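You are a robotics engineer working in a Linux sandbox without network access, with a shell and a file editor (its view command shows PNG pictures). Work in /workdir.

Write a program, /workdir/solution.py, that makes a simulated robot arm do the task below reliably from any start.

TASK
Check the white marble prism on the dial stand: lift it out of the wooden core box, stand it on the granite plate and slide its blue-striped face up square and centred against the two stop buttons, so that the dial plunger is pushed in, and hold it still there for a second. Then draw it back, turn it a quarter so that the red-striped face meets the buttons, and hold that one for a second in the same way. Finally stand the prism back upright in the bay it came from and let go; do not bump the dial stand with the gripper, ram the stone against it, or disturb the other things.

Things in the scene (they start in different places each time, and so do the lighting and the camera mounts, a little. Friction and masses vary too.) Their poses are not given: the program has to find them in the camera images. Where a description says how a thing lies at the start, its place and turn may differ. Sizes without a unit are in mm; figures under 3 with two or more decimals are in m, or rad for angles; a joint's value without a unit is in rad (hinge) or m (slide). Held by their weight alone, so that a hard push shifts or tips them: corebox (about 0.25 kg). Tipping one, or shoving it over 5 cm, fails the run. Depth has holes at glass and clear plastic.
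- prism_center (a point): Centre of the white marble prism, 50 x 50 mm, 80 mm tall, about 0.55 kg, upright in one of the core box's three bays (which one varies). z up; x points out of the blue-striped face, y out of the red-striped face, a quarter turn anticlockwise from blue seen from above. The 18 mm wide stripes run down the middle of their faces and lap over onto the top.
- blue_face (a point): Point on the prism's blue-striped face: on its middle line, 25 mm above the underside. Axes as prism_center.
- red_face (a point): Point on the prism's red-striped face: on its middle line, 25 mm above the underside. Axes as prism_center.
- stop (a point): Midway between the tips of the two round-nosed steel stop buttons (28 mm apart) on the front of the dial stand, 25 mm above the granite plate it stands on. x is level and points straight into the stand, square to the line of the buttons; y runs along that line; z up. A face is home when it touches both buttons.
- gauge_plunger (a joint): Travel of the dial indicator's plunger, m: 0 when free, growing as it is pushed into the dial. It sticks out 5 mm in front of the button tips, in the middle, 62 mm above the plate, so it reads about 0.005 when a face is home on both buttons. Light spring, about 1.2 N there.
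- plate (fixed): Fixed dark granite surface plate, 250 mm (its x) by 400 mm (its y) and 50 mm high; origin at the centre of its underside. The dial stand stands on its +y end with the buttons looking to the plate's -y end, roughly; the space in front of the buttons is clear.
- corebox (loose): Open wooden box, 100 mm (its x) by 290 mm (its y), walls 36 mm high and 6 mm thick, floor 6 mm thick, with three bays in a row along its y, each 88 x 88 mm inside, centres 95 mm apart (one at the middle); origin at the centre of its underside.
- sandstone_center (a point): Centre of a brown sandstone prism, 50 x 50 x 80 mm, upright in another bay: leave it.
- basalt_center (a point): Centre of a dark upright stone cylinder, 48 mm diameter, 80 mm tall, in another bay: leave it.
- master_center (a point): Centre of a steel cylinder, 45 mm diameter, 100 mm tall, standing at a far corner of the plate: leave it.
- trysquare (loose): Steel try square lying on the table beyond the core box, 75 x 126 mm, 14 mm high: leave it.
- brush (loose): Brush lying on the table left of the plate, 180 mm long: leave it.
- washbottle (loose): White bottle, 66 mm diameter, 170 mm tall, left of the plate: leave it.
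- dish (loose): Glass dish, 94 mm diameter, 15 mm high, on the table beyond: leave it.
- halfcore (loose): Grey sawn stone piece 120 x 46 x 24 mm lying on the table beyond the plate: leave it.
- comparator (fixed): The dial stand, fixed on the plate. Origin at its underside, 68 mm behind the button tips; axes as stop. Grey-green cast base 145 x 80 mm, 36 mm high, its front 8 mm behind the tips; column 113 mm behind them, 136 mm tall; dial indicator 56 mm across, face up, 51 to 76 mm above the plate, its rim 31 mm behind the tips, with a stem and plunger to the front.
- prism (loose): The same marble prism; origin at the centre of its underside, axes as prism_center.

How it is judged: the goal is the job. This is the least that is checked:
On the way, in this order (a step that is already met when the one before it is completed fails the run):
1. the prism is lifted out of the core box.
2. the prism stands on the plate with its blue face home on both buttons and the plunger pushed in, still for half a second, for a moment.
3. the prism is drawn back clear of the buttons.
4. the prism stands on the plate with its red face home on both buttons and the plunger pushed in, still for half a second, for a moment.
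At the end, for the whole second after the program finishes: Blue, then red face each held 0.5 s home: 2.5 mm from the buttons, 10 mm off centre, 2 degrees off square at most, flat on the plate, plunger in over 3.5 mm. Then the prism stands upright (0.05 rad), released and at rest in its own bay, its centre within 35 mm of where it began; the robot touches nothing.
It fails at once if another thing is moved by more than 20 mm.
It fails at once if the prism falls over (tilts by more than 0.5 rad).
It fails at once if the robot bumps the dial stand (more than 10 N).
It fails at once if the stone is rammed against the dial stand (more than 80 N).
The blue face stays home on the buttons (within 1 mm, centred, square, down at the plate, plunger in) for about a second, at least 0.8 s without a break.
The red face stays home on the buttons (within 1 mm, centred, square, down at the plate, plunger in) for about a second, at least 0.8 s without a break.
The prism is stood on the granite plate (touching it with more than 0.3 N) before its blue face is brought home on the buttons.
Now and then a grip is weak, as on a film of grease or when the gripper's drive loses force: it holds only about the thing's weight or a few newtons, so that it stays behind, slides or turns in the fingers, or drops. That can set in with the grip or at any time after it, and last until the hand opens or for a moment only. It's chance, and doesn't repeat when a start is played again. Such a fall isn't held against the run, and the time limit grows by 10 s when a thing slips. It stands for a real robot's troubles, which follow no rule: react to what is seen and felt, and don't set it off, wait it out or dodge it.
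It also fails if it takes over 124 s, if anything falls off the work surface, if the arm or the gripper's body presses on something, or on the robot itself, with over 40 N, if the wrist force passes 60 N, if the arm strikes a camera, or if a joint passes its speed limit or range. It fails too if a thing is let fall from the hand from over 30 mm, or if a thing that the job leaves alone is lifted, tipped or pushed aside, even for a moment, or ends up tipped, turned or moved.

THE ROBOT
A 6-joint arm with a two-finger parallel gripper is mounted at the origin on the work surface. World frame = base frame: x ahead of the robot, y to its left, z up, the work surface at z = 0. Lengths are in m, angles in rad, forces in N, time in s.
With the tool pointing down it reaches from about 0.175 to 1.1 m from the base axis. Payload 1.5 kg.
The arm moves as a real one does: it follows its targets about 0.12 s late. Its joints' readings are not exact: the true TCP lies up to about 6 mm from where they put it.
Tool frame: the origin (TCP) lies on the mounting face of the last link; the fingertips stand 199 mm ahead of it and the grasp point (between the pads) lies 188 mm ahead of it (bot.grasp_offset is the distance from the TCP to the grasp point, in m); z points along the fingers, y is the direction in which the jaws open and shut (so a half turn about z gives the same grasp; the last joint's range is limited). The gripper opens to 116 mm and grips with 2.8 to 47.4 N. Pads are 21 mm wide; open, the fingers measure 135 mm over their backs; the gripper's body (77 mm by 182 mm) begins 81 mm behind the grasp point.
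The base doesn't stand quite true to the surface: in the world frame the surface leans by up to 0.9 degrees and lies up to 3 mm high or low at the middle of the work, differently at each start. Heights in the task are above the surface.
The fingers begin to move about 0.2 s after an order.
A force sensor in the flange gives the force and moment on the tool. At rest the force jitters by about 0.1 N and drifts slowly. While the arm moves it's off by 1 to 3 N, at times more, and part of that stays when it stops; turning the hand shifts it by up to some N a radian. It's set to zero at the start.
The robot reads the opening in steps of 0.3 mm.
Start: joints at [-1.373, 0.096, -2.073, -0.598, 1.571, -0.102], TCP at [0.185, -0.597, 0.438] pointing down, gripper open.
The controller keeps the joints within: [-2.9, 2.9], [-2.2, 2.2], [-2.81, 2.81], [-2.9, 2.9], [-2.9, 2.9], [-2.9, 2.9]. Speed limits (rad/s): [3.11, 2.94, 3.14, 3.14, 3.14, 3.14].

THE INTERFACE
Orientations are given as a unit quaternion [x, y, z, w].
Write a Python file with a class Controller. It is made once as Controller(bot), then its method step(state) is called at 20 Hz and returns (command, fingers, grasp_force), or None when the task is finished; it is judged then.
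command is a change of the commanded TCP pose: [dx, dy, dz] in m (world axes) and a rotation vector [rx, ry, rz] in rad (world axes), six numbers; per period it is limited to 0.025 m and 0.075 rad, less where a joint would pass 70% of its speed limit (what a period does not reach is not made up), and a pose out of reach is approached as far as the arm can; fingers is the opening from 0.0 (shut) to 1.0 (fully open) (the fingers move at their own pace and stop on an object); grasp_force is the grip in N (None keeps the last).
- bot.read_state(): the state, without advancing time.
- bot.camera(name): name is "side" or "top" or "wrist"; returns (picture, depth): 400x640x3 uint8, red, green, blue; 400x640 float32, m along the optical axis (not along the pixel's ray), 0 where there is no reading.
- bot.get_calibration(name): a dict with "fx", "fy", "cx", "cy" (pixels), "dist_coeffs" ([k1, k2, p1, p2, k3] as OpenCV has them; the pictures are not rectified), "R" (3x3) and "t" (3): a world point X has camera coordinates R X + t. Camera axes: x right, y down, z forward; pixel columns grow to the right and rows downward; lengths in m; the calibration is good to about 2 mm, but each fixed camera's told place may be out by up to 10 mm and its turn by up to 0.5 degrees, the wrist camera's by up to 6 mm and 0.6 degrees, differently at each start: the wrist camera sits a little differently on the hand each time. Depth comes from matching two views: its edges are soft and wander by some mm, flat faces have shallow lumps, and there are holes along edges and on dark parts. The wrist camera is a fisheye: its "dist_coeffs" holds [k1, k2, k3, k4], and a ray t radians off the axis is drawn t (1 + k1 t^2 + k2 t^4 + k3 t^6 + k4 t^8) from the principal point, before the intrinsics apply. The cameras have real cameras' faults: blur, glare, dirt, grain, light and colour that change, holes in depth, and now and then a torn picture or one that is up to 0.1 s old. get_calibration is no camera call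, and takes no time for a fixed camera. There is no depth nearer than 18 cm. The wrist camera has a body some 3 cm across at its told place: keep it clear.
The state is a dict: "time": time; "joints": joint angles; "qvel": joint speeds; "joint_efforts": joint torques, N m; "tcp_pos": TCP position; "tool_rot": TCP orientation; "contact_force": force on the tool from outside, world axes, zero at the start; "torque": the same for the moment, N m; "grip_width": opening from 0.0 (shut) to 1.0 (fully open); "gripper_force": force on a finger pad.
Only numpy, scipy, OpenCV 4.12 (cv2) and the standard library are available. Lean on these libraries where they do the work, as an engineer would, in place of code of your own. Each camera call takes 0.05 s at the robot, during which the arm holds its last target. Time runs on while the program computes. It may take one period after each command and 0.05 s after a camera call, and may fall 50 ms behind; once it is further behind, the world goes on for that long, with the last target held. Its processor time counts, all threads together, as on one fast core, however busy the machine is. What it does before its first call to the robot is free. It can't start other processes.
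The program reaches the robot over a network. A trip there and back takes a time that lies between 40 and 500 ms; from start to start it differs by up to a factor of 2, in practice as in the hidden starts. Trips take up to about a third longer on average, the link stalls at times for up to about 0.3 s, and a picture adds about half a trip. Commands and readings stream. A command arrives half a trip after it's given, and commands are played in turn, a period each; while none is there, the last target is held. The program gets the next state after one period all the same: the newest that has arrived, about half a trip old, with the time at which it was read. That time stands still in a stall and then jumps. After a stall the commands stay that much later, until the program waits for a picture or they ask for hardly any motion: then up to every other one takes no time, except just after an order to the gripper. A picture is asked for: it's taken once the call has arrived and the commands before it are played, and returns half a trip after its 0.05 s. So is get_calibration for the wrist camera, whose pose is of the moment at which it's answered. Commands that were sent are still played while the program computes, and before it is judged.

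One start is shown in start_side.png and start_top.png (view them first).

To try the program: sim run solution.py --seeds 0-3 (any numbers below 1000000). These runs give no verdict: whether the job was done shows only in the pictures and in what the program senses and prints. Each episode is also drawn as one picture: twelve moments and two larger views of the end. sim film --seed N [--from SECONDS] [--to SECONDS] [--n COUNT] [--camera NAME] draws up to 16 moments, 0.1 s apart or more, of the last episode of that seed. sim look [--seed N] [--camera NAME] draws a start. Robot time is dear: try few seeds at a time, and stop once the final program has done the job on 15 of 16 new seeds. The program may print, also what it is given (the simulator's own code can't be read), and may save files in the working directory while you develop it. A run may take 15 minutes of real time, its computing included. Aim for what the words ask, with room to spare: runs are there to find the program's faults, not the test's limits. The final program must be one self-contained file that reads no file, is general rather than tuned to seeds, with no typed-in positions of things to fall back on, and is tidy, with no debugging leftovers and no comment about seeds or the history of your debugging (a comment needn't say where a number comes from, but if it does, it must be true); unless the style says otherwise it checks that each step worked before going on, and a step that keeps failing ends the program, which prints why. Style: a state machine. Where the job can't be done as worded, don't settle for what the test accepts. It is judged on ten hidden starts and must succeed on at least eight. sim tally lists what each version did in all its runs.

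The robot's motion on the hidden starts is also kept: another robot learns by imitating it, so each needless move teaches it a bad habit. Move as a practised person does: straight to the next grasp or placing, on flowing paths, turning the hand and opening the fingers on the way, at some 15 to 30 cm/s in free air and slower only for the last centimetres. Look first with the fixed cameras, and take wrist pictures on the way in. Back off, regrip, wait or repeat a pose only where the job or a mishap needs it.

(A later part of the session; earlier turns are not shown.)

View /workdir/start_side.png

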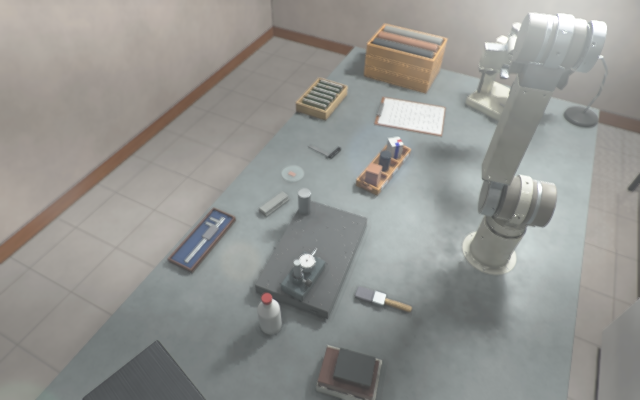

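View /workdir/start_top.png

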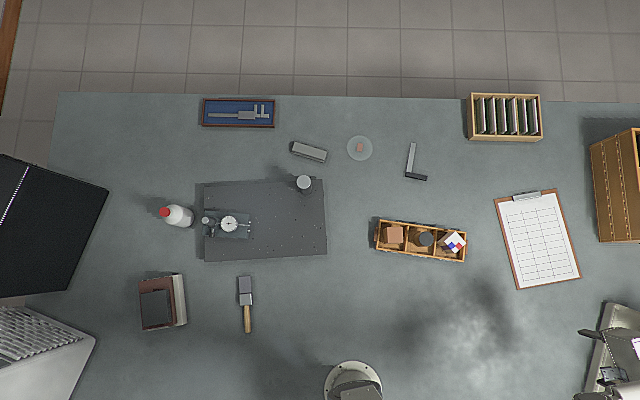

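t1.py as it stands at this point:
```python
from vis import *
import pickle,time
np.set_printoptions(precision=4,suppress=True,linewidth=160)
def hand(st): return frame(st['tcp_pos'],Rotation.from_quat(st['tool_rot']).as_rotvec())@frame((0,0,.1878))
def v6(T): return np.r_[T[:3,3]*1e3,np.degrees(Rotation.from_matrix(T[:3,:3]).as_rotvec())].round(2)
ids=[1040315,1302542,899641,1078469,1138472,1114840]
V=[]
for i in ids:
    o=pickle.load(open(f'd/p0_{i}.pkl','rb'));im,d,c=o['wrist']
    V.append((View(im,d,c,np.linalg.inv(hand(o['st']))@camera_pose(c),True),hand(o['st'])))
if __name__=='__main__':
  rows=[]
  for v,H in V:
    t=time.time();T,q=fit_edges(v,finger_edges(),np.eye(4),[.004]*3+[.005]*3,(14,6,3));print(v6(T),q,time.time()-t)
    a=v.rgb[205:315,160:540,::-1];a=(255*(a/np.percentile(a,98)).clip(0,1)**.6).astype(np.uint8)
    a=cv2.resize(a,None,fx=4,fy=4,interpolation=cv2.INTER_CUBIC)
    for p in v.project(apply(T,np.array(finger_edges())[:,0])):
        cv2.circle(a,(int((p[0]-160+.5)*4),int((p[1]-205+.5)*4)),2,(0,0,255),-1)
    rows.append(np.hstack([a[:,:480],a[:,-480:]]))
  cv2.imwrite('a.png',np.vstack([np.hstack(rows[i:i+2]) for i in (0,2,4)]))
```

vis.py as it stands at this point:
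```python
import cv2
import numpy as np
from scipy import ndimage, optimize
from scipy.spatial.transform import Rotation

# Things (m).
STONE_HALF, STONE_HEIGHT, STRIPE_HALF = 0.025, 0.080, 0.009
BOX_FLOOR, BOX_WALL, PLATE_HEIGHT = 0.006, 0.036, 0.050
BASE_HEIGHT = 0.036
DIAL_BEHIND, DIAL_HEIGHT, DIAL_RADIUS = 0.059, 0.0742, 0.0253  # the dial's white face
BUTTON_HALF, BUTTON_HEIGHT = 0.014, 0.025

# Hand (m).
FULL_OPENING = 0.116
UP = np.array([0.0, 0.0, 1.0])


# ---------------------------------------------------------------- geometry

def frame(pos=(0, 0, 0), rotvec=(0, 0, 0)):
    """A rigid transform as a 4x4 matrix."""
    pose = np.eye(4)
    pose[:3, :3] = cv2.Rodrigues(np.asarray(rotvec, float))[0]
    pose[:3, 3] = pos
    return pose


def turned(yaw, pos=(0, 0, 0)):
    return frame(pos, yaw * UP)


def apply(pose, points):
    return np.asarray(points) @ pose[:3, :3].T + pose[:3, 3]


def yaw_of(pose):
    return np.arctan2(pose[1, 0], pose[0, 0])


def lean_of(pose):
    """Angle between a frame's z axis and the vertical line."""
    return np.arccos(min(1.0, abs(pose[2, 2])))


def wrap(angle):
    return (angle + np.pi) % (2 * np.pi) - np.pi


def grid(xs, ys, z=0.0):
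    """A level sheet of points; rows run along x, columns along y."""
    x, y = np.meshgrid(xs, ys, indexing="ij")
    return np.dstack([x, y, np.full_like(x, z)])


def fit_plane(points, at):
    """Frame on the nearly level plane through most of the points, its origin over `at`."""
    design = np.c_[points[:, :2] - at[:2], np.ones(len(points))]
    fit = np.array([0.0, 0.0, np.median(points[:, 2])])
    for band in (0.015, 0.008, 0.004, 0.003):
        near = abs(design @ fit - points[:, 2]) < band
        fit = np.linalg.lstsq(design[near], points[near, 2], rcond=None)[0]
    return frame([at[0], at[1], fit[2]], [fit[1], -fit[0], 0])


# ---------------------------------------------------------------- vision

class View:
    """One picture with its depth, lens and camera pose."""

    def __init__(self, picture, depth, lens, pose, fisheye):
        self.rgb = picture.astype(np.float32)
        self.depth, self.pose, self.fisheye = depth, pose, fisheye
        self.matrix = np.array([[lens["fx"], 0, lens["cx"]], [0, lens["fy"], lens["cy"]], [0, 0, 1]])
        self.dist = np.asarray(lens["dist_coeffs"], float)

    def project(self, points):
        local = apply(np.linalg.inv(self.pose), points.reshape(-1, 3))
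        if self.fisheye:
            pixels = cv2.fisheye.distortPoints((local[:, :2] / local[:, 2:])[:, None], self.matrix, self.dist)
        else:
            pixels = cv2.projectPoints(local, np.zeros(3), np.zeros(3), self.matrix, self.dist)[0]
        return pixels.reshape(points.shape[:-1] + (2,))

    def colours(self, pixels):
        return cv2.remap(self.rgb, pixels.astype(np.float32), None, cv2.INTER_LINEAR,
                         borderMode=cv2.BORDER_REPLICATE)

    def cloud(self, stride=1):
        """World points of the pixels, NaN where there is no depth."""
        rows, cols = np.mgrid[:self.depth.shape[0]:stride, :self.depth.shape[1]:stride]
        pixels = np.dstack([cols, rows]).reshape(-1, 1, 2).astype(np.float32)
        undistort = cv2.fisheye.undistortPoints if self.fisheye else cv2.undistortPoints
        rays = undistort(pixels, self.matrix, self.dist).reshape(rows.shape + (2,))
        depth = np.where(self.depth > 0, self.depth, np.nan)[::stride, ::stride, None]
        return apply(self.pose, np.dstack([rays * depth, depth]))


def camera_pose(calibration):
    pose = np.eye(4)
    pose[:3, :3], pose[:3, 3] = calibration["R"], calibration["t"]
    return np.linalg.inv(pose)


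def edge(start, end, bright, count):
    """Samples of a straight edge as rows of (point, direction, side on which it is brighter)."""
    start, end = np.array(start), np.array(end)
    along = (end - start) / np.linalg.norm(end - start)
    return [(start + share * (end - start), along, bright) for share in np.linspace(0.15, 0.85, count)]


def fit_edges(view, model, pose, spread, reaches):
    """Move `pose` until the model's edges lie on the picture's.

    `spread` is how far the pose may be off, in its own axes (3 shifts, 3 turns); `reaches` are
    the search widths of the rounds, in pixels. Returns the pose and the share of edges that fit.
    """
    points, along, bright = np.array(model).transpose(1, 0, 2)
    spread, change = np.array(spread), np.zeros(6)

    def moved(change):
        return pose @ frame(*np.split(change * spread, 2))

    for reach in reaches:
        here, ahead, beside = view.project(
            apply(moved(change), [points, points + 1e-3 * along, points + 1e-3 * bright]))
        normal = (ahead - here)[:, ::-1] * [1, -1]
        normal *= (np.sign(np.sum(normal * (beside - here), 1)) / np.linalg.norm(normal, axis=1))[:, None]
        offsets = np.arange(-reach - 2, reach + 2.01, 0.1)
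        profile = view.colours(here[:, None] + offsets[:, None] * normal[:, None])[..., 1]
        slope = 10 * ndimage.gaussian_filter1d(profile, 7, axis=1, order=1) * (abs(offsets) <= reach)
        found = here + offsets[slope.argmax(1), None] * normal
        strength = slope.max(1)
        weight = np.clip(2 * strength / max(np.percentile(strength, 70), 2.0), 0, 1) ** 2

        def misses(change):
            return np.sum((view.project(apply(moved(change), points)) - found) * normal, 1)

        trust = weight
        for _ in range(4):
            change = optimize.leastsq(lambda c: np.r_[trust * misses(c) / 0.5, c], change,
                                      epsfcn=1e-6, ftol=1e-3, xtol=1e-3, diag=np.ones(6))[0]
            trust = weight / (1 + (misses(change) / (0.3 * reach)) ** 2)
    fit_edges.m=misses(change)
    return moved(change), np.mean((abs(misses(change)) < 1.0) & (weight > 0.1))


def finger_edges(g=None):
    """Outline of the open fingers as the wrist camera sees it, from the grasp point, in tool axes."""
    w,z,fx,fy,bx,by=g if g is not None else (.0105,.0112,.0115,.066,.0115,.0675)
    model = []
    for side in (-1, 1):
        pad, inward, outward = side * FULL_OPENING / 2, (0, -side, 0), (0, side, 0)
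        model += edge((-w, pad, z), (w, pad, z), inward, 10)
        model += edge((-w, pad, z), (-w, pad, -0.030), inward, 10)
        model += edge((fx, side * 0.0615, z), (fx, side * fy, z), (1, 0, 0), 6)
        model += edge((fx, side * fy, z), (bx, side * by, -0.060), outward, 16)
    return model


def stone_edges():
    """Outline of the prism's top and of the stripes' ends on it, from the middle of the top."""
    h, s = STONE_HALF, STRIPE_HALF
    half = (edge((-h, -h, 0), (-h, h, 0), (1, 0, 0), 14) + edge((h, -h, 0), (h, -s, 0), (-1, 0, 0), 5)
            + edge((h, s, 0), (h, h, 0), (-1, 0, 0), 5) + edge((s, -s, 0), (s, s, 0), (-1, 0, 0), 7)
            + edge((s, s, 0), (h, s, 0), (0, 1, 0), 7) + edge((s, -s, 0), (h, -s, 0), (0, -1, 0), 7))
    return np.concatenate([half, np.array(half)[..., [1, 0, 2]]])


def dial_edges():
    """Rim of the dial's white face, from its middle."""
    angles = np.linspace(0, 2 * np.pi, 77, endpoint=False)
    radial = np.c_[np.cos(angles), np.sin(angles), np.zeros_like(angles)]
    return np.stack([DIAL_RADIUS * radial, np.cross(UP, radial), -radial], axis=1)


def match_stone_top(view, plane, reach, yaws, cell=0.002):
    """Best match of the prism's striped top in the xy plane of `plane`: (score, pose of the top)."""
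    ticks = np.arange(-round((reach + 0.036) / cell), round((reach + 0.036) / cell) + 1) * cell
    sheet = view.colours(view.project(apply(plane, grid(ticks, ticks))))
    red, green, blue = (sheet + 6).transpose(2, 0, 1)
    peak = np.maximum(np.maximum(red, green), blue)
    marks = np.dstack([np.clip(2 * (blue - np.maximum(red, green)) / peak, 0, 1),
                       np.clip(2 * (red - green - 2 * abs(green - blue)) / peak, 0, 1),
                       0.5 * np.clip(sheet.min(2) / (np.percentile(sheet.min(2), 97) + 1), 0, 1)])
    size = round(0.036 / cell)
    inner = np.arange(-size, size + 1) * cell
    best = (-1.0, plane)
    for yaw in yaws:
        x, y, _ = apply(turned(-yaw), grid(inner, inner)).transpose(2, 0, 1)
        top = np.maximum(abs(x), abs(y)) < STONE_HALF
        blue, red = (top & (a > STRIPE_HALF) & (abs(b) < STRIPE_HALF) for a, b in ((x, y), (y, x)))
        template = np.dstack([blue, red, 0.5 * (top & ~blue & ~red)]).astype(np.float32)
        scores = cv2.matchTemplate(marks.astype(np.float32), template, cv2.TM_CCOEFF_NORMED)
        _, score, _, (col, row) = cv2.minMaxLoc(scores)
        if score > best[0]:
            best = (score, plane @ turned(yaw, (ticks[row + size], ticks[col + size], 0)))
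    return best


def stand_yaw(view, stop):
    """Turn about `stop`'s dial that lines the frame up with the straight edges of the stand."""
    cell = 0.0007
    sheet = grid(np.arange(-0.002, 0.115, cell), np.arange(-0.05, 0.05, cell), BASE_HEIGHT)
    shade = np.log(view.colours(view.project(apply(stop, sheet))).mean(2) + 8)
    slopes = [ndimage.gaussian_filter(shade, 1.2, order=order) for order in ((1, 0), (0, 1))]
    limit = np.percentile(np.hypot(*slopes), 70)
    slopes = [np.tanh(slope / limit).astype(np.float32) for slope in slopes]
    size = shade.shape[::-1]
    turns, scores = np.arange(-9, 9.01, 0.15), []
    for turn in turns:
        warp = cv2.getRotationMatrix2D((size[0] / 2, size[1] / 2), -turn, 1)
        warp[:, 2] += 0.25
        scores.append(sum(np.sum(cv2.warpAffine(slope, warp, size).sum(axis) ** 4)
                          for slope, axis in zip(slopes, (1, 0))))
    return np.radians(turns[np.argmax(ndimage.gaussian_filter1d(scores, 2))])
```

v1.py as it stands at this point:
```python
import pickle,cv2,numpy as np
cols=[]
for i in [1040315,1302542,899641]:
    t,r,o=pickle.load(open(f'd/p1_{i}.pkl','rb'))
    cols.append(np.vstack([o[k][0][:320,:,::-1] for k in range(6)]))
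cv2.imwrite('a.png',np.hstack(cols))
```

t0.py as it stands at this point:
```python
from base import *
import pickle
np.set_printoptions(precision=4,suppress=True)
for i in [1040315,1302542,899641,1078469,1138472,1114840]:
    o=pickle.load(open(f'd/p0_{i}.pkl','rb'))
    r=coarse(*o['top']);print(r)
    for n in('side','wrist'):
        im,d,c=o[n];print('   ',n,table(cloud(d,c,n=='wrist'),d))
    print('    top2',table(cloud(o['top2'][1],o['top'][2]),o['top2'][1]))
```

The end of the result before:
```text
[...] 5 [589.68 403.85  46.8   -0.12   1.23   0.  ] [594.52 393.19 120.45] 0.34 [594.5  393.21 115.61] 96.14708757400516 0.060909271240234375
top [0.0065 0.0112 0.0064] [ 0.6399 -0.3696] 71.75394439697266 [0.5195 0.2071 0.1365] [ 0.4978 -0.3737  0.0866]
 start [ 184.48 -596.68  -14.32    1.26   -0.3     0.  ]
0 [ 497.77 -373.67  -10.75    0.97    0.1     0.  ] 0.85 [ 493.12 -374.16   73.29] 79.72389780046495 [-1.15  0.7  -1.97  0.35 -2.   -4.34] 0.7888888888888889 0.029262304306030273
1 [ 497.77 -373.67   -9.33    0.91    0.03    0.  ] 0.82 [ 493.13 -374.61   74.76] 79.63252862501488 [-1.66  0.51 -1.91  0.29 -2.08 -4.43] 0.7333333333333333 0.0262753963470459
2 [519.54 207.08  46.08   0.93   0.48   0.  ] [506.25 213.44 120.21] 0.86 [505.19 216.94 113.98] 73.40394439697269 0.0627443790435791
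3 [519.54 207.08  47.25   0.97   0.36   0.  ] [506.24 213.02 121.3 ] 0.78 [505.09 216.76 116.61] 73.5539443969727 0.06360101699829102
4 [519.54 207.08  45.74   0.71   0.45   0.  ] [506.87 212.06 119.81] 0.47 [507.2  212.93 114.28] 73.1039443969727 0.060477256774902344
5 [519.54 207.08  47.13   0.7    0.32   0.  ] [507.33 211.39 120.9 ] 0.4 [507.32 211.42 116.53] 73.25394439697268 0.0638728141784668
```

```bash
cd /workdir; python3 - <<'E'
s=open('vis.py').read()
a=s.index('def finger_edges');b=s.index('def stone_edges')
s=s[:a]+'''def finger_edges():
    """Outline of the open fingers as the wrist camera sees it, from the grasp point, in tool axes."""
    model, tip = [], FINGERTIP
    for side in (-1, 1):
        pad, inward, outward = side * FULL_OPENING / 2, (0, -side, 0), (0, side, 0)
        model += edge((-0.010, pad, tip), (0.010, pad, tip), inward, 10)
        model += edge((-0.010, pad, tip), (-0.010, pad, -0.030), inward, 10)
        model += edge((0.0105, side * 0.0615, tip), (0.0105, side * 0.0666, tip), (1, 0, 0), 6)
        model += edge((0.0105, side * 0.0666, tip), (0.0105, side * 0.0685, -0.060), outward, 16)
    return model


'''+s[b:]
s=s.replace("FULL_OPENING = 0.116\n","FULL_OPENING, FINGERTIP = 0.116, 0.0112\n")
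open('vis.py','w').write(s)
E
cat > t3.py <<'E'
from t1 import *
ims=[]
for i,(v0,H0) in zip(ids[:3],V):
    T,q=fit_edges(v0,finger_edges(),np.eye(4),[.004]*3+[.005]*3,(14,6,3));M=np.linalg.inv(T)@v0.pose
    t,r,o=pickle.load(open(f'd/p1_{i}.pkl','rb'))
    for k in (0,1,4,5):
        im,d,c,st=o[k][:4];v=View(im,d,c,hand(st)@M,True);P=v.cloud(4).reshape(-1,3);t0=time.time()
        if k<2:
            pl=fit_plane(P[(abs(P[:,2])<.02)&(np.linalg.norm(P-r['pc'],axis=1)<.3)],r['pc'])
            s,T=match_stone_top(v,pl@frame((0,0,.086)),.025,r['yaw']+np.radians(np.arange(-24,25,6)))
            T2,q=fit_edges(v,stone_edges(),T,[.004,.004,0,0,0,.1],(6,3,2))
            print(np.array([m.mean() for m in np.split(fit_edges.m,np.cumsum([14,5,5,7,7,7]*2)[:-1])]).round(2))
        else:
            pl=fit_plane(P[(abs(P[:,2]-.05)<.015)&(np.linalg.norm(P-r['dial'],axis=1)<.3)],r['dial'])
            T=pl@turned(r['sy'],(0,0,DIAL_HEIGHT))
            T2,q=fit_edges(v,dial_edges(),T,[.01,.01,.0,0,0,0],(22,12,6))
        if k in(1,5):
            u=np.arange(-320,320)*1e-4
            a=cv2.normalize(v.colours(v.project(apply(T2,grid(u,u))))[...,::-1],None,0,255,cv2.NORM_MINMAX).astype(np.uint8)
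            for j in (70,230,410,570): a[j,::4]=a[::4,j]=(0,255,0)
            ims.append(a)
cv2.imwrite('a.png',np.vstack([np.hstack(ims[::2]),np.hstack(ims[1::2])]))
E
python3 t3.py
```

View /workdir/a.png

```text
[-0.39  0.68  0.55 -2.04  0.16 -0.05 -0.66  0.09 -0.37 -1.79  0.51 -0.19]
[-0.41  1.33  0.92 -0.39  0.22  0.12 -1.25  0.93 -0.32 -1.65  0.16 -0.12]
[-0.66 -0.55 -0.45 -1.96 -0.18 -0.05 -0.33 -0.73 -0.5  -1.78 -0.01  0.02]
[-0.55 -0.97 -0.56 -2.09 -0.09 -0.23 -0.48 -0.52 -0.82 -1.82 -0.   -0.11]
[-0.44  0.24  0.29 -1.84  0.02 -0.15 -0.34 -0.04 -0.28 -1.88  0.18 -0.19]
[-0.4   0.17  0.45 -1.97 -0.02 -0.23 -0.53  0.05 -0.37 -1.83  0.18 -0.31]
```

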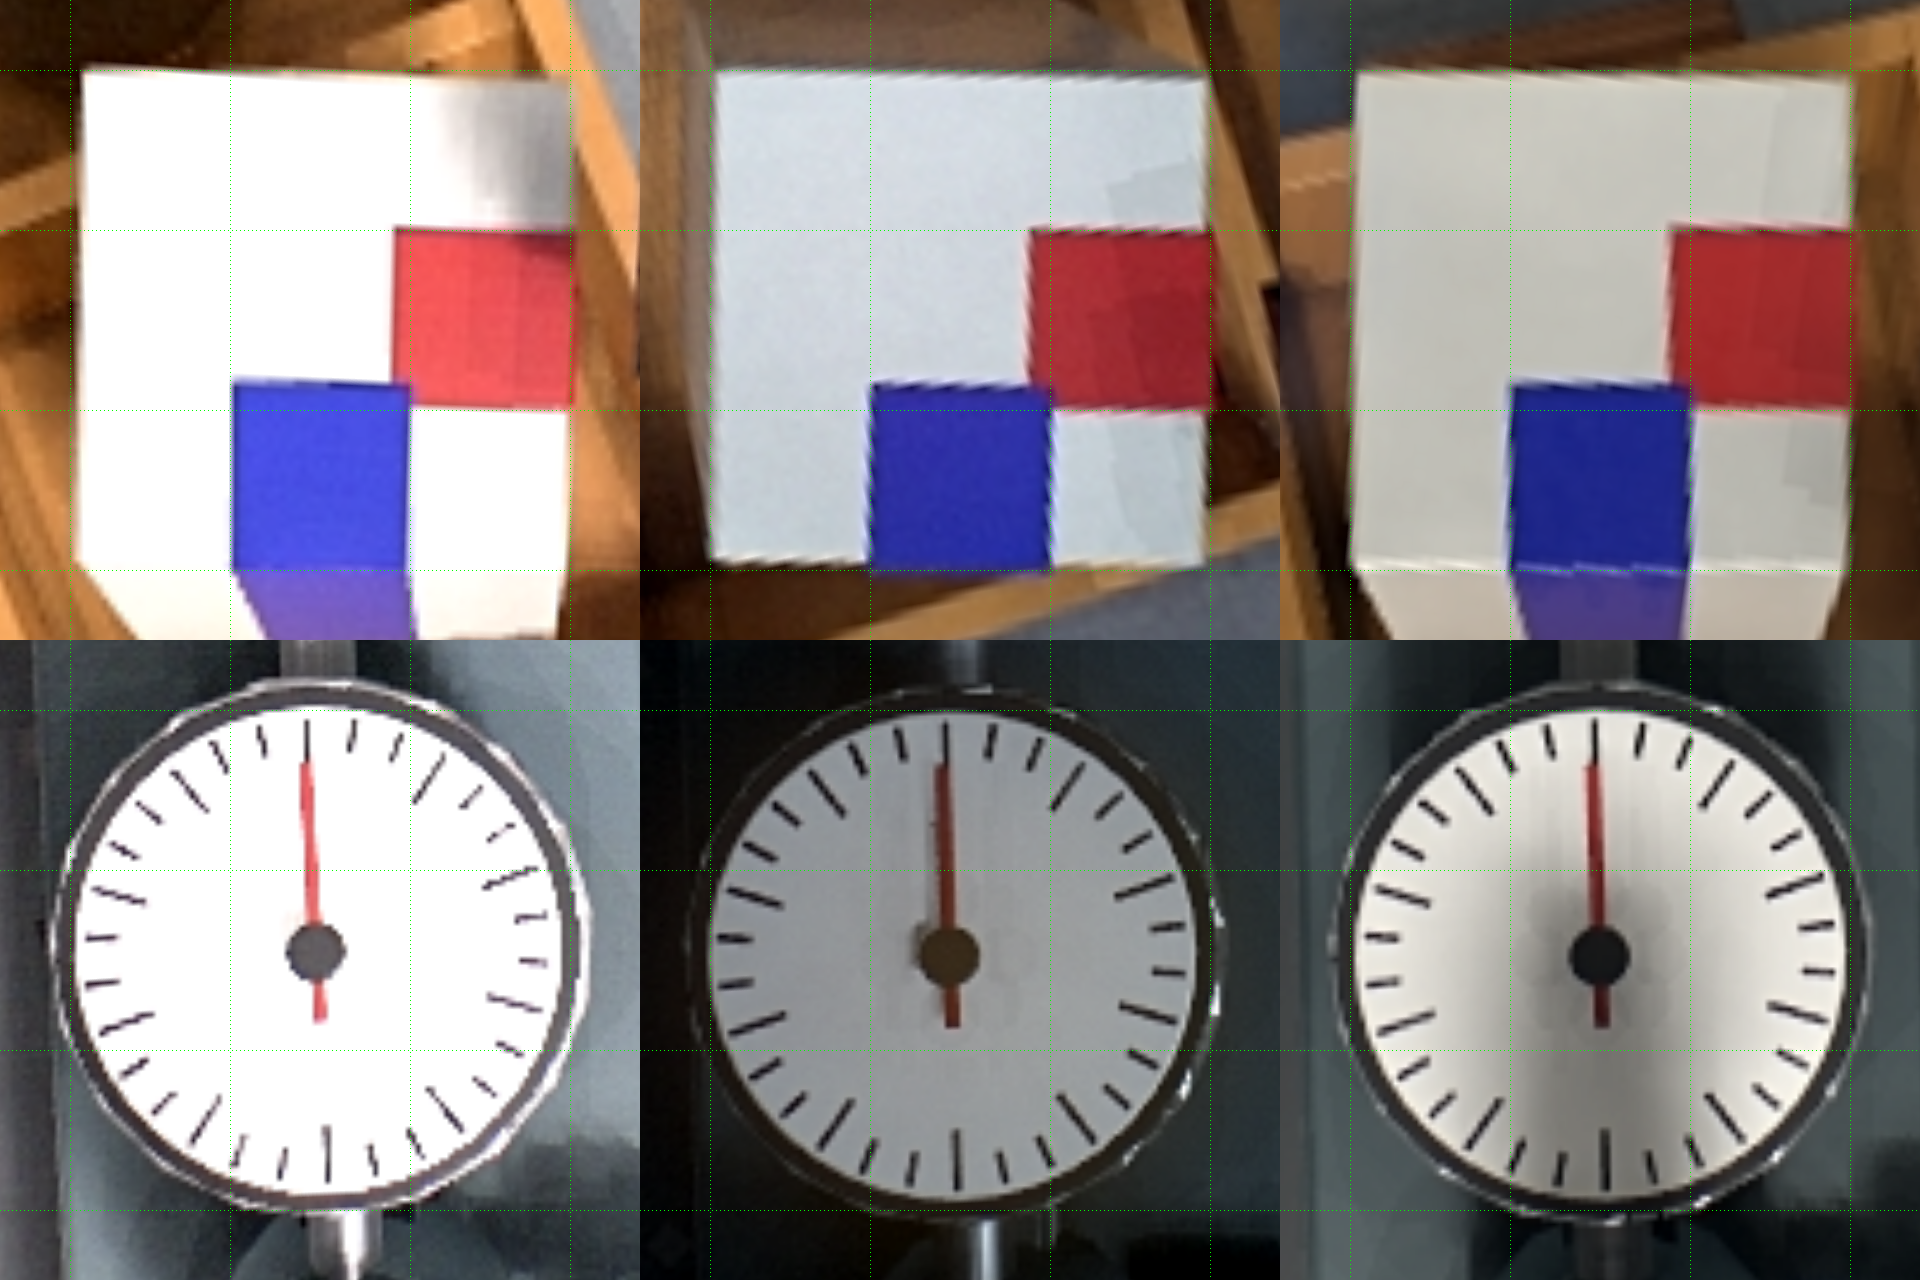

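```bash
cd /workdir; python3 - <<'E'
s=open('vis.py').read()
s=s.replace("    fit_edges.m=misses(change)\n","")
s=s.replace("0.0742, 0.0253","0.0742, 0.0245")
a=s.index('def finger_edges');b=s.index('def dial_edges')
s=s[:a]+'''def finger_edges():
    """Outline of the open fingers as the wrist camera sees it, in the hand frame."""
    model, tip = [], -FINGERTIP
    for side in (-1, 1):
        pad, inward, outward = side * FULL_OPENING / 2, (0, -side, 0), (0, side, 0)
        model += edge((-0.010, pad, tip), (0.010, pad, tip), inward, 10)
        model += edge((-0.010, pad, tip), (-0.010, pad, 0.030), inward, 10)
        model += edge((0.0105, side * 0.0615, tip), (0.0105, side * 0.0666, tip), (1, 0, 0), 6)
        model += edge((0.0105, side * 0.0666, tip), (0.0105, side * 0.0685, 0.060), outward, 16)
    return model


def stone_edges():
    """Outline of the prism's top and of the stripes' ends on it, from the middle of the top."""
    h, s, end = STONE_HALF - 0.0003, STRIPE_HALF, STRIPE_END
    half = (edge((-h, -h, 0), (-h, h, 0), (1, 0, 0), 14) + edge((h, -h, 0), (h, -s, 0), (-1, 0, 0), 5)
            + edge((h, s, 0), (h, h, 0), (-1, 0, 0), 5) + edge((end, -s, 0), (end, end, 0), (-1, 0, 0), 7)
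            + edge((s, s, 0), (h, s, 0), (0, 1, 0), 7) + edge((end, -s, 0), (h, -s, 0), (0, -1, 0), 7))
    return np.concatenate([half, np.array(half)[..., [1, 0, 2]]])


'''+s[b:]
s=s.replace("STONE_HALF, STONE_HEIGHT, STRIPE_HALF = 0.025, 0.080, 0.009","STONE_HALF, STONE_HEIGHT = 0.025, 0.080\nSTRIPE_HALF, STRIPE_END = 0.009, 0.0068  # on the top, a stripe ends this far from the middle")
s=s.replace("(a > STRIPE_HALF)","(a > STRIPE_END)")
s+='''

def largest(mask):
    labels, count = ndimage.label(mask)
    if count == 0:
        raise Mishap("something that should be in the picture is not")
    return labels == np.argmax(np.bincount(labels.ravel())[1:]) + 1


def rectangle(points):
    """Centre, long-side direction and sorted side lengths of the smallest rectangle round the points."""
    centre, sides, angle = cv2.minAreaRect(points[:, :2].astype(np.float32))
    return np.array(centre), np.radians(angle + 90 * (sides[1] > sides[0])), np.sort(sides)


def ground(view, at, radius=0.25, band=0.015):
    """Frame on the level surface that the view shows round the point `at`."""
    points = view.cloud(4).reshape(-1, 3)
    points = points[(abs(points[:, 2] - at[2]) < band) & (np.linalg.norm(points - at, axis=1) < radius)]
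    if len(points) < 100:
        raise Mishap("too little depth on the surface")
    return fit_plane(points, at)


def search_stone(view):
    """Rough pose of the upright prism anywhere in the view."""
    red, green, blue = (cv2.GaussianBlur(view.rgb, (0, 0), 0.7) + 8).transpose(2, 0, 1)
    blues, reds = (cv2.GaussianBlur(mask.astype(np.float32), (0, 0), 10 if view.fisheye else 4) for mask in
                   (blue > 1.5 * np.maximum(red, green), (red > 1.6 * green) & (green < 1.3 * blue)))
    pairs, cloud = blues * reds, view.cloud()
    best = (0.0, None)
    for _ in range(3):
        _, strength, _, (col, row) = cv2.minMaxLoc(pairs)
        cv2.circle(pairs, (col, row), 30, 0, -1)
        near = cloud[max(row - 6, 0):row + 7, max(col - 6, 0):col + 7].reshape(-1, 3)
        near = near[near[:, 2] > 0.04]
        if strength < 1e-4 or len(near) < 5:
            continue
        centre = np.r_[np.median(near[:, :2], axis=0), np.percentile(near[:, 2], 70)]
        match = match_stone_top(view, frame(centre), 0.03, np.radians(np.arange(0, 360, 6)))
        best = max(best, match, key=lambda found: found[0])
        if best[0] > 0.6:
            break
    if best[0] < 0.45:
        raise Mishap("the prism is not seen standing anywhere")
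    return best[1] @ frame(-STONE_HEIGHT * UP)


def survey_scene(view):
    """From the top view: the prism, the stop frame, the master cylinder's place and the box's direction."""
    stone = search_stone(view)
    table = ground(view, stone[:3, 3] * [1, 1, 0], 0.7, 0.035)
    cloud = view.cloud()
    height = apply(np.linalg.inv(table), cloud)[..., 2]

    plate = largest(ndimage.binary_opening(
        ndimage.binary_closing(abs(height - PLATE_HEIGHT) < 0.008), iterations=2))
    outline = cv2.convexHull(cv2.findNonZero(plate.astype(np.uint8)))
    on_plate = cv2.fillConvexPoly(np.zeros(plate.shape, np.uint8), outline, 1) > 0
    raised = height > PLATE_HEIGHT + 0.022
    stand = largest(ndimage.binary_closing(on_plate & raised)) & raised
    centre, yaw, sides = rectangle(cloud[stand])
    if np.any(abs(sides - [0.086, 0.150]) > 0.025):
        raise Mishap("the dial stand is not seen")
    if (centre - np.nanmean(cloud[plate], axis=0)[:2]) @ [np.cos(yaw), np.sin(yaw)] < 0:
        yaw += np.pi
    front = (cloud[..., :2] - centre) @ [np.cos(yaw), np.sin(yaw)] < 0.012
    dial = np.mean(cloud[stand & front & (height > PLATE_HEIGHT + 0.060)], axis=0)
    dial = apply(np.linalg.inv(table), dial)
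    stop = table @ turned(yaw, (dial[0], dial[1], PLATE_HEIGHT)) @ frame((-DIAL_BEHIND, 0, 0))

    tall = ndimage.binary_dilation(on_plate, iterations=12) & (abs(height - PLATE_HEIGHT - 0.09) < 0.025)
    tall &= np.linalg.norm(cloud[..., :2] - centre, axis=2) > 0.15
    tall &= front
    master = np.median(cloud[tall], axis=0) if tall.sum() > 10 else None

    ticks = np.arange(-0.3, 0.3, 0.003)
    sheet = apply(table, grid(ticks, ticks, BOX_WALL))
    tint = cv2.GaussianBlur(view.colours(view.project(sheet)), (0, 0), 1) + 8
    tint /= np.median(tint, axis=(0, 1))
    wood = largest(ndimage.binary_closing(tint[..., 0] > 1.5 * tint[..., 2], iterations=2))
    _, box_yaw, sides = rectangle(sheet[wood])
    if np.any(abs(sides - [0.105, 0.305]) > 0.04):
        raise Mishap("the core box is not seen")
    return table @ turned(yaw_of(stone), BOX_FLOOR * UP), stop, master, box_yaw


def locate_stone(view, expected, spread, reach=0.02, turns=(0.0,), drops=(0.0,)):
    """Exact pose of the prism near an expected one, from a wrist view."""
    top = expected @ frame(STONE_HEIGHT * UP)
    score, top = max((match_stone_top(view, top @ frame(-drop * UP), reach, turns) for drop in drops),
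                     key=lambda found: found[0])
    if score > 0.4:
        top, share = fit_edges(view, stone_edges(), top, spread, (8, 4, 2))
        if share > 0.55:
            return top @ frame(-STONE_HEIGHT * UP)
    raise Mishap("the prism is not seen where it should be")


def locate_stop(view, expected):
    """Exact stop frame (on the plate, under the button tips) near an expected one, from a wrist view."""
    plate = ground(view, apply(expected, (DIAL_BEHIND, 0, 0)), 0.3)
    dial = plate @ turned(yaw_of(expected), DIAL_HEIGHT * UP)

    # The white face inside its dark bezel.
    ticks, inner = np.arange(-48, 49) * 0.001, np.arange(-28, 29) * 0.001
    radius = np.hypot(inner[:, None], inner)
    rings = (abs(radius - 0.018) < 0.006, abs(radius - 0.026) < 0.0013)
    template = (rings[0] / rings[0].sum() - rings[1] / rings[1].sum()).astype(np.float32)
    sheet = view.colours(view.project(apply(dial, grid(ticks, ticks))))[..., 1]
    col, row = cv2.minMaxLoc(cv2.matchTemplate(sheet, template, cv2.TM_CCORR))[3]
    dial = dial @ frame((ticks[row + 28], ticks[col + 28], 0))
    dial, share = fit_edges(view, dial_edges(), dial, (0.003, 0.003, 0, 0, 0, 0), (3, 2))
    if share < 0.45:
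        raise Mishap("the dial is not seen where it should be")

    to_stop = frame((-DIAL_BEHIND, 0, -DIAL_HEIGHT))
    dial = dial @ turned(stand_yaw(view, dial @ to_stop))
    return dial @ turned(scale_yaw(view, dial)) @ to_stop


def scale_yaw(view, dial):
    """Small turn that lines the frame up with the dial's 30 scale marks; 0 if they are not clear."""
    angles = np.linspace(0, 2 * np.pi, 720, endpoint=False)
    ring = np.linspace(0.0205, 0.023, 6)[:, None, None] * np.c_[np.cos(angles), np.sin(angles), 0 * angles]
    shade = view.colours(view.project(apply(dial, ring))).mean((0, 2))
    marks = ndimage.uniform_filter1d(shade, 24, mode="wrap") - shade
    wave = np.mean(marks * np.exp(30j * angles))
    turn = np.angle(wave) / 30
    return turn if abs(wave) > 0.35 * marks.std() and abs(turn) < 0.06 else 0.0


class Mishap(Exception):
    """A step did not work out."""
'''
open('vis.py','w').write(s)
E
cat > t4.py <<'E'
from vis import *
import vis,pickle,time
np.set_printoptions(precision=4,suppress=True,linewidth=160)
def hand(st): return frame(st['tcp_pos'],Rotation.from_quat(st['tool_rot']).as_rotvec())@frame((0,0,.1878),(np.pi,0,0))
def v6(T): return np.r_[T[:3,3]*1e3,np.degrees([-T[1,2],T[0,2],yaw_of(T)])].round(2)
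if __name__=='__main__':
  sy=vis.scale_yaw
  vis.scale_yaw=lambda *a:(print('   ticks',np.degrees(sy(*a)).round(2),end=' '),sy(*a))[1]
  for n,i in enumerate([1040315,1302542,899641,1078469,1138472,1114840]):
    o=pickle.load(open(f'd/p0_{i}.pkl','rb'));im,d,c=o['top'];t=time.time()
    stone,stop,master,by=survey_scene(View(im,d,c,camera_pose(c),False));print(v6(stone),v6(stop),master,np.degrees(by),time.time()-t)
    if n>2: continue
    im,d,c=o['wrist'];v0=View(im,d,c,np.linalg.inv(hand(o['st']))@camera_pose(c),True)
    T,q=fit_edges(v0,finger_edges(),np.eye(4),[.004]*3+[.005]*3,(14,6,3));M=np.linalg.inv(T)@v0.pose
    t,r,o=pickle.load(open(f'd/p1_{i}.pkl','rb'))
    for k in range(6):
        im,d,c,st=o[k][:4];v=View(im,d,c,hand(st)@M,True)
        if k<2:
            g=ground(v,stone[:3,3]-.006*UP,band=.025)@turned(yaw_of(stone),.006*UP);print('  ',v6(g),v6(locate_stone(v,g,[.004,.004,.01,.05,.05,.1],turns=np.radians(np.arange(-24,25,6)))))
        else: print(v6(locate_stop(v,stop)))
E
python3 t4.py
cat > ctl0.py <<'E'

import pickle
inv=np.linalg.inv
def v6(T): return np.r_[T[:3,3]*1e3,np.degrees([-T[1,2],T[0,2],yaw_of(T)])].round(2)
def bearing(p): return np.arctan2(p[1],p[0])-np.arcsin(.064/np.hypot(*p[:2]))
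def to_vec(T):
    b=bearing(T[:3,3]);return np.r_[T[:3,3],-T[1,2],T[0,2],b+wrap(yaw_of(T)-b)]
def to_pose(v): return frame(v[:3],(v[3],v[4],0))@turned(v[5])
class Controller:
    def __init__(s,bot): s.bot=bot; s.g=s.run(); s.f=1.; s.log=[];s.F=30;s.tag='';s.pics=[];s.T=frame((0,0,.1878),(np.pi,0,0));s.cmd=None
    def hand(s): return frame(s.st['tcp_pos'],Rotation.from_quat(s.st['tool_rot']).as_rotvec())@s.T
    def step(s,st):
        s.st=st
        if s.cmd is None: s.cmd=to_vec(s.hand())
        v=next(s.g,None)
        if v is None: return
        a,b=to_pose(s.cmd)@inv(s.T),to_pose(v)@inv(s.T);s.cmd=v
        s.log.append((s.tag,s.st,v,to_vec(s.hand())))
        return np.r_[b[:3,3]-a[:3,3],Rotation.from_matrix(b[:3,:3]@a[:3,:3].T).as_rotvec()],s.f,s.F
    def go(s,T,sp=.2,lin=False):
        v=to_vec(T);v0=s.cmd;n=int(max(np.linalg.norm((v-v0)[:3])/sp,abs(v-v0)[5]/(sp*4),.4)*20)
        for i in range(1,n+1): yield v0+(v-v0)*(i/n if lin else .5-.5*np.cos(np.pi*i/n))
    def wait(s,n):
        for i in range(n): yield s.cmd
    def look(s,sync=True):
        yield from s.wait(5)
        im,d=s.bot.camera('wrist');s.st=s.bot.read_state();v=View(im,d,s.c,s.hand()@s.M,True);s.pics.append((im,d,s.c,v.pose,s.hand()))
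        if sync:s.cmd=to_vec(s.hand())
        return v
    def run(s):
        np.set_printoptions(precision=4,suppress=True)
        b=s.bot;c=b.get_calibration('top');id=int(abs(c['t'][0])*1e7);stone,stop,master,by=survey_scene(View(*b.camera('top'),c,camera_pose(c),False))
        s.c=c=b.get_calibration('wrist');s.st=b.read_state();v0=View(*b.camera('wrist'),c,inv(s.hand())@camera_pose(c),True)
        T,q=fit_edges(v0,finger_edges(),np.eye(4),[.004]*3+[.005]*3,(14,6,3));s.M=inv(T)@v0.pose
        G=turned(0 if 0<yaw_of(stone)<2.1 else np.pi,.046*UP);s.f=.58
        yield from s.go(stone@G@frame(.075*UP));v=yield from s.look()
        g=ground(v,stone[:3,3]-.006*UP,band=.025)@turned(yaw_of(stone),.006*UP)
        st2=locate_stone(v,g,[.004,.004,.001,0,0,.1],turns=np.radians(np.arange(-24,25,6)));stop[:3,3]+=st2[:3,3]-stone[:3,3];stone=st2
        yield from s.go(stone@G@frame(.055*UP));yield from s.go(stone@G,.08);s.f=0;s.tag='close';yield from s.wait(20)
        s.tag='lift';yield from s.go(stone@G@frame(.1*UP));s.tag='carry'
        yield from s.go(stop@turned(-1.5*(G[0,0]<0),(-.065,0,.1)));v=yield from s.look()
        st2=locate_stop(v,stop);print(v6(inv(stop)@st2));stop=st2
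        def inhand(v): print(s.tag,v6(G@inv(s.hand())@locate_stone(v,s.hand()@inv(G),[.004,.004,.01,.05,.05,.1])@frame(.08*UP)))
        inhand(v)
        yield from s.go(stop@frame((-.06,0,.01))@G);yield from s.go(stop@frame((-.043,0,.004))@G,.05);yield from s.wait(15)
        s.tag='down';z=.004
        while s.st['contact_force'][2]<-2 and z>-.004: z-=.00015;yield to_vec(stop@frame((-.043,0,z))@G)
        yield from s.wait(20);s.tag='up'
        while s.st['contact_force'][2]>2 : z+=.00003;yield to_vec(stop@frame((-.043,0,z))@G)
        yield from s.wait(10);f0=s.st['contact_force'];s.tag='slide';x=-.029
        yield from s.go(stop@frame((x,0,z))@G,.02)
        while (f0-s.st['contact_force'])@stop[:3,0]<7 and x<-.019: x+=.0001;yield to_vec(stop@frame((x,0,z))@G)
        s.tag='hold';yield from s.wait(20);v=yield from s.look(False);inhand(v)
        s.tag='yaw'
        for y in np.radians(2*np.sin(np.linspace(0,2*np.pi,120))): yield to_vec(stop@turned(y)@frame((x,0,z))@G)
        v=yield from s.look(False);inhand(v)
        s.tag='back';yield from s.go(stop@frame((-.07,0,z))@G,.05);s.f=.75;s.tag='open';yield from s.wait(25)
        pickle.dump((s.log,s.pics,stop),open('d/p2_%d.pkl'%id,'wb'))
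E
cat vis.py ctl0.py > probe2.py; sim run probe2.py --seeds 0-1; python3 -c "import matplotlib"
```

```text
[ 406.6  -266.17    4.06    0.54    0.08   78.  ] [659.47 121.08  51.37   0.54   0.08  84.61] [ 0.7294 -0.0822  0.1427] 100.68501949310303 0.21849370002746582
   [ 406.65 -266.26    2.8     0.82    0.39   78.  ] [ 401.32 -259.32    1.97    2.73   -0.15   78.41]
   [ 406.64 -266.25    4.01    0.72    0.29   78.  ] [ 401.67 -261.19    2.52    1.87   -0.08   78.28]
   ticks 0.64 [653.35 123.38  50.28   0.92   0.75  87.79]
seed 0: ran (39.73 s, 0.23 s of it while the program computed)
  peaks (forces smoothed over 0.04 s; joint_speed as a share of its limit): {'wrist_N': 12.7, 'joint_speed': 0.31}
  printed:
    [-3.    0.01  0.73  0.54  0.04  2.76]
    carry [-0.73  0.2  81.52  0.71 -0.82 -0.02]
    hold [-0.64  0.2  81.61  0.81 -0.72 -0.01]
    yaw [-0.69  0.2  81.55  0.73 -0.72 -0.06]
seed 1: ran (40.26 s, 0.23 s of it while the program computed)
  peaks (forces smoothed over 0.04 s; joint_speed as a share of its limit): {'wrist_N': 12.26, 'joint_speed': 0.4}
  printed:
    [-1.22 -0.4  -2.32  0.54  0.24  1.52]
    carry [ 0.14 -0.08 80.9   0.81  0.59  0.46]
    hold [ 0.26  0.07 80.37  1.02 -0.36  0.3 ]
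    yaw [ 0.3   0.07 80.33  0.95 -0.28  0.34]
seed 0 drawn, picture: /workdir/pics/film_11_0.png
seed 1 drawn, picture: /workdir/pics/film_11_1.png
2 run
Traceback (most recent call last):
  File "/workdir/t4.py", line 20, in <module>
    else: print(v6(locate_stop(v,stop)))
                   ~~~~~~~~~~~^^^^^^^^
  File "/workdir/vis.py", line 329, in locate_stop
    raise Mishap("the dial is not seen where it should be")
vis.Mishap: the dial is not seen where it should be
Traceback (most recent call last):
  File "<string>", line 1, in <module>
    import matplotlib
ModuleNotFoundError: No module named 'matplotlib'
```

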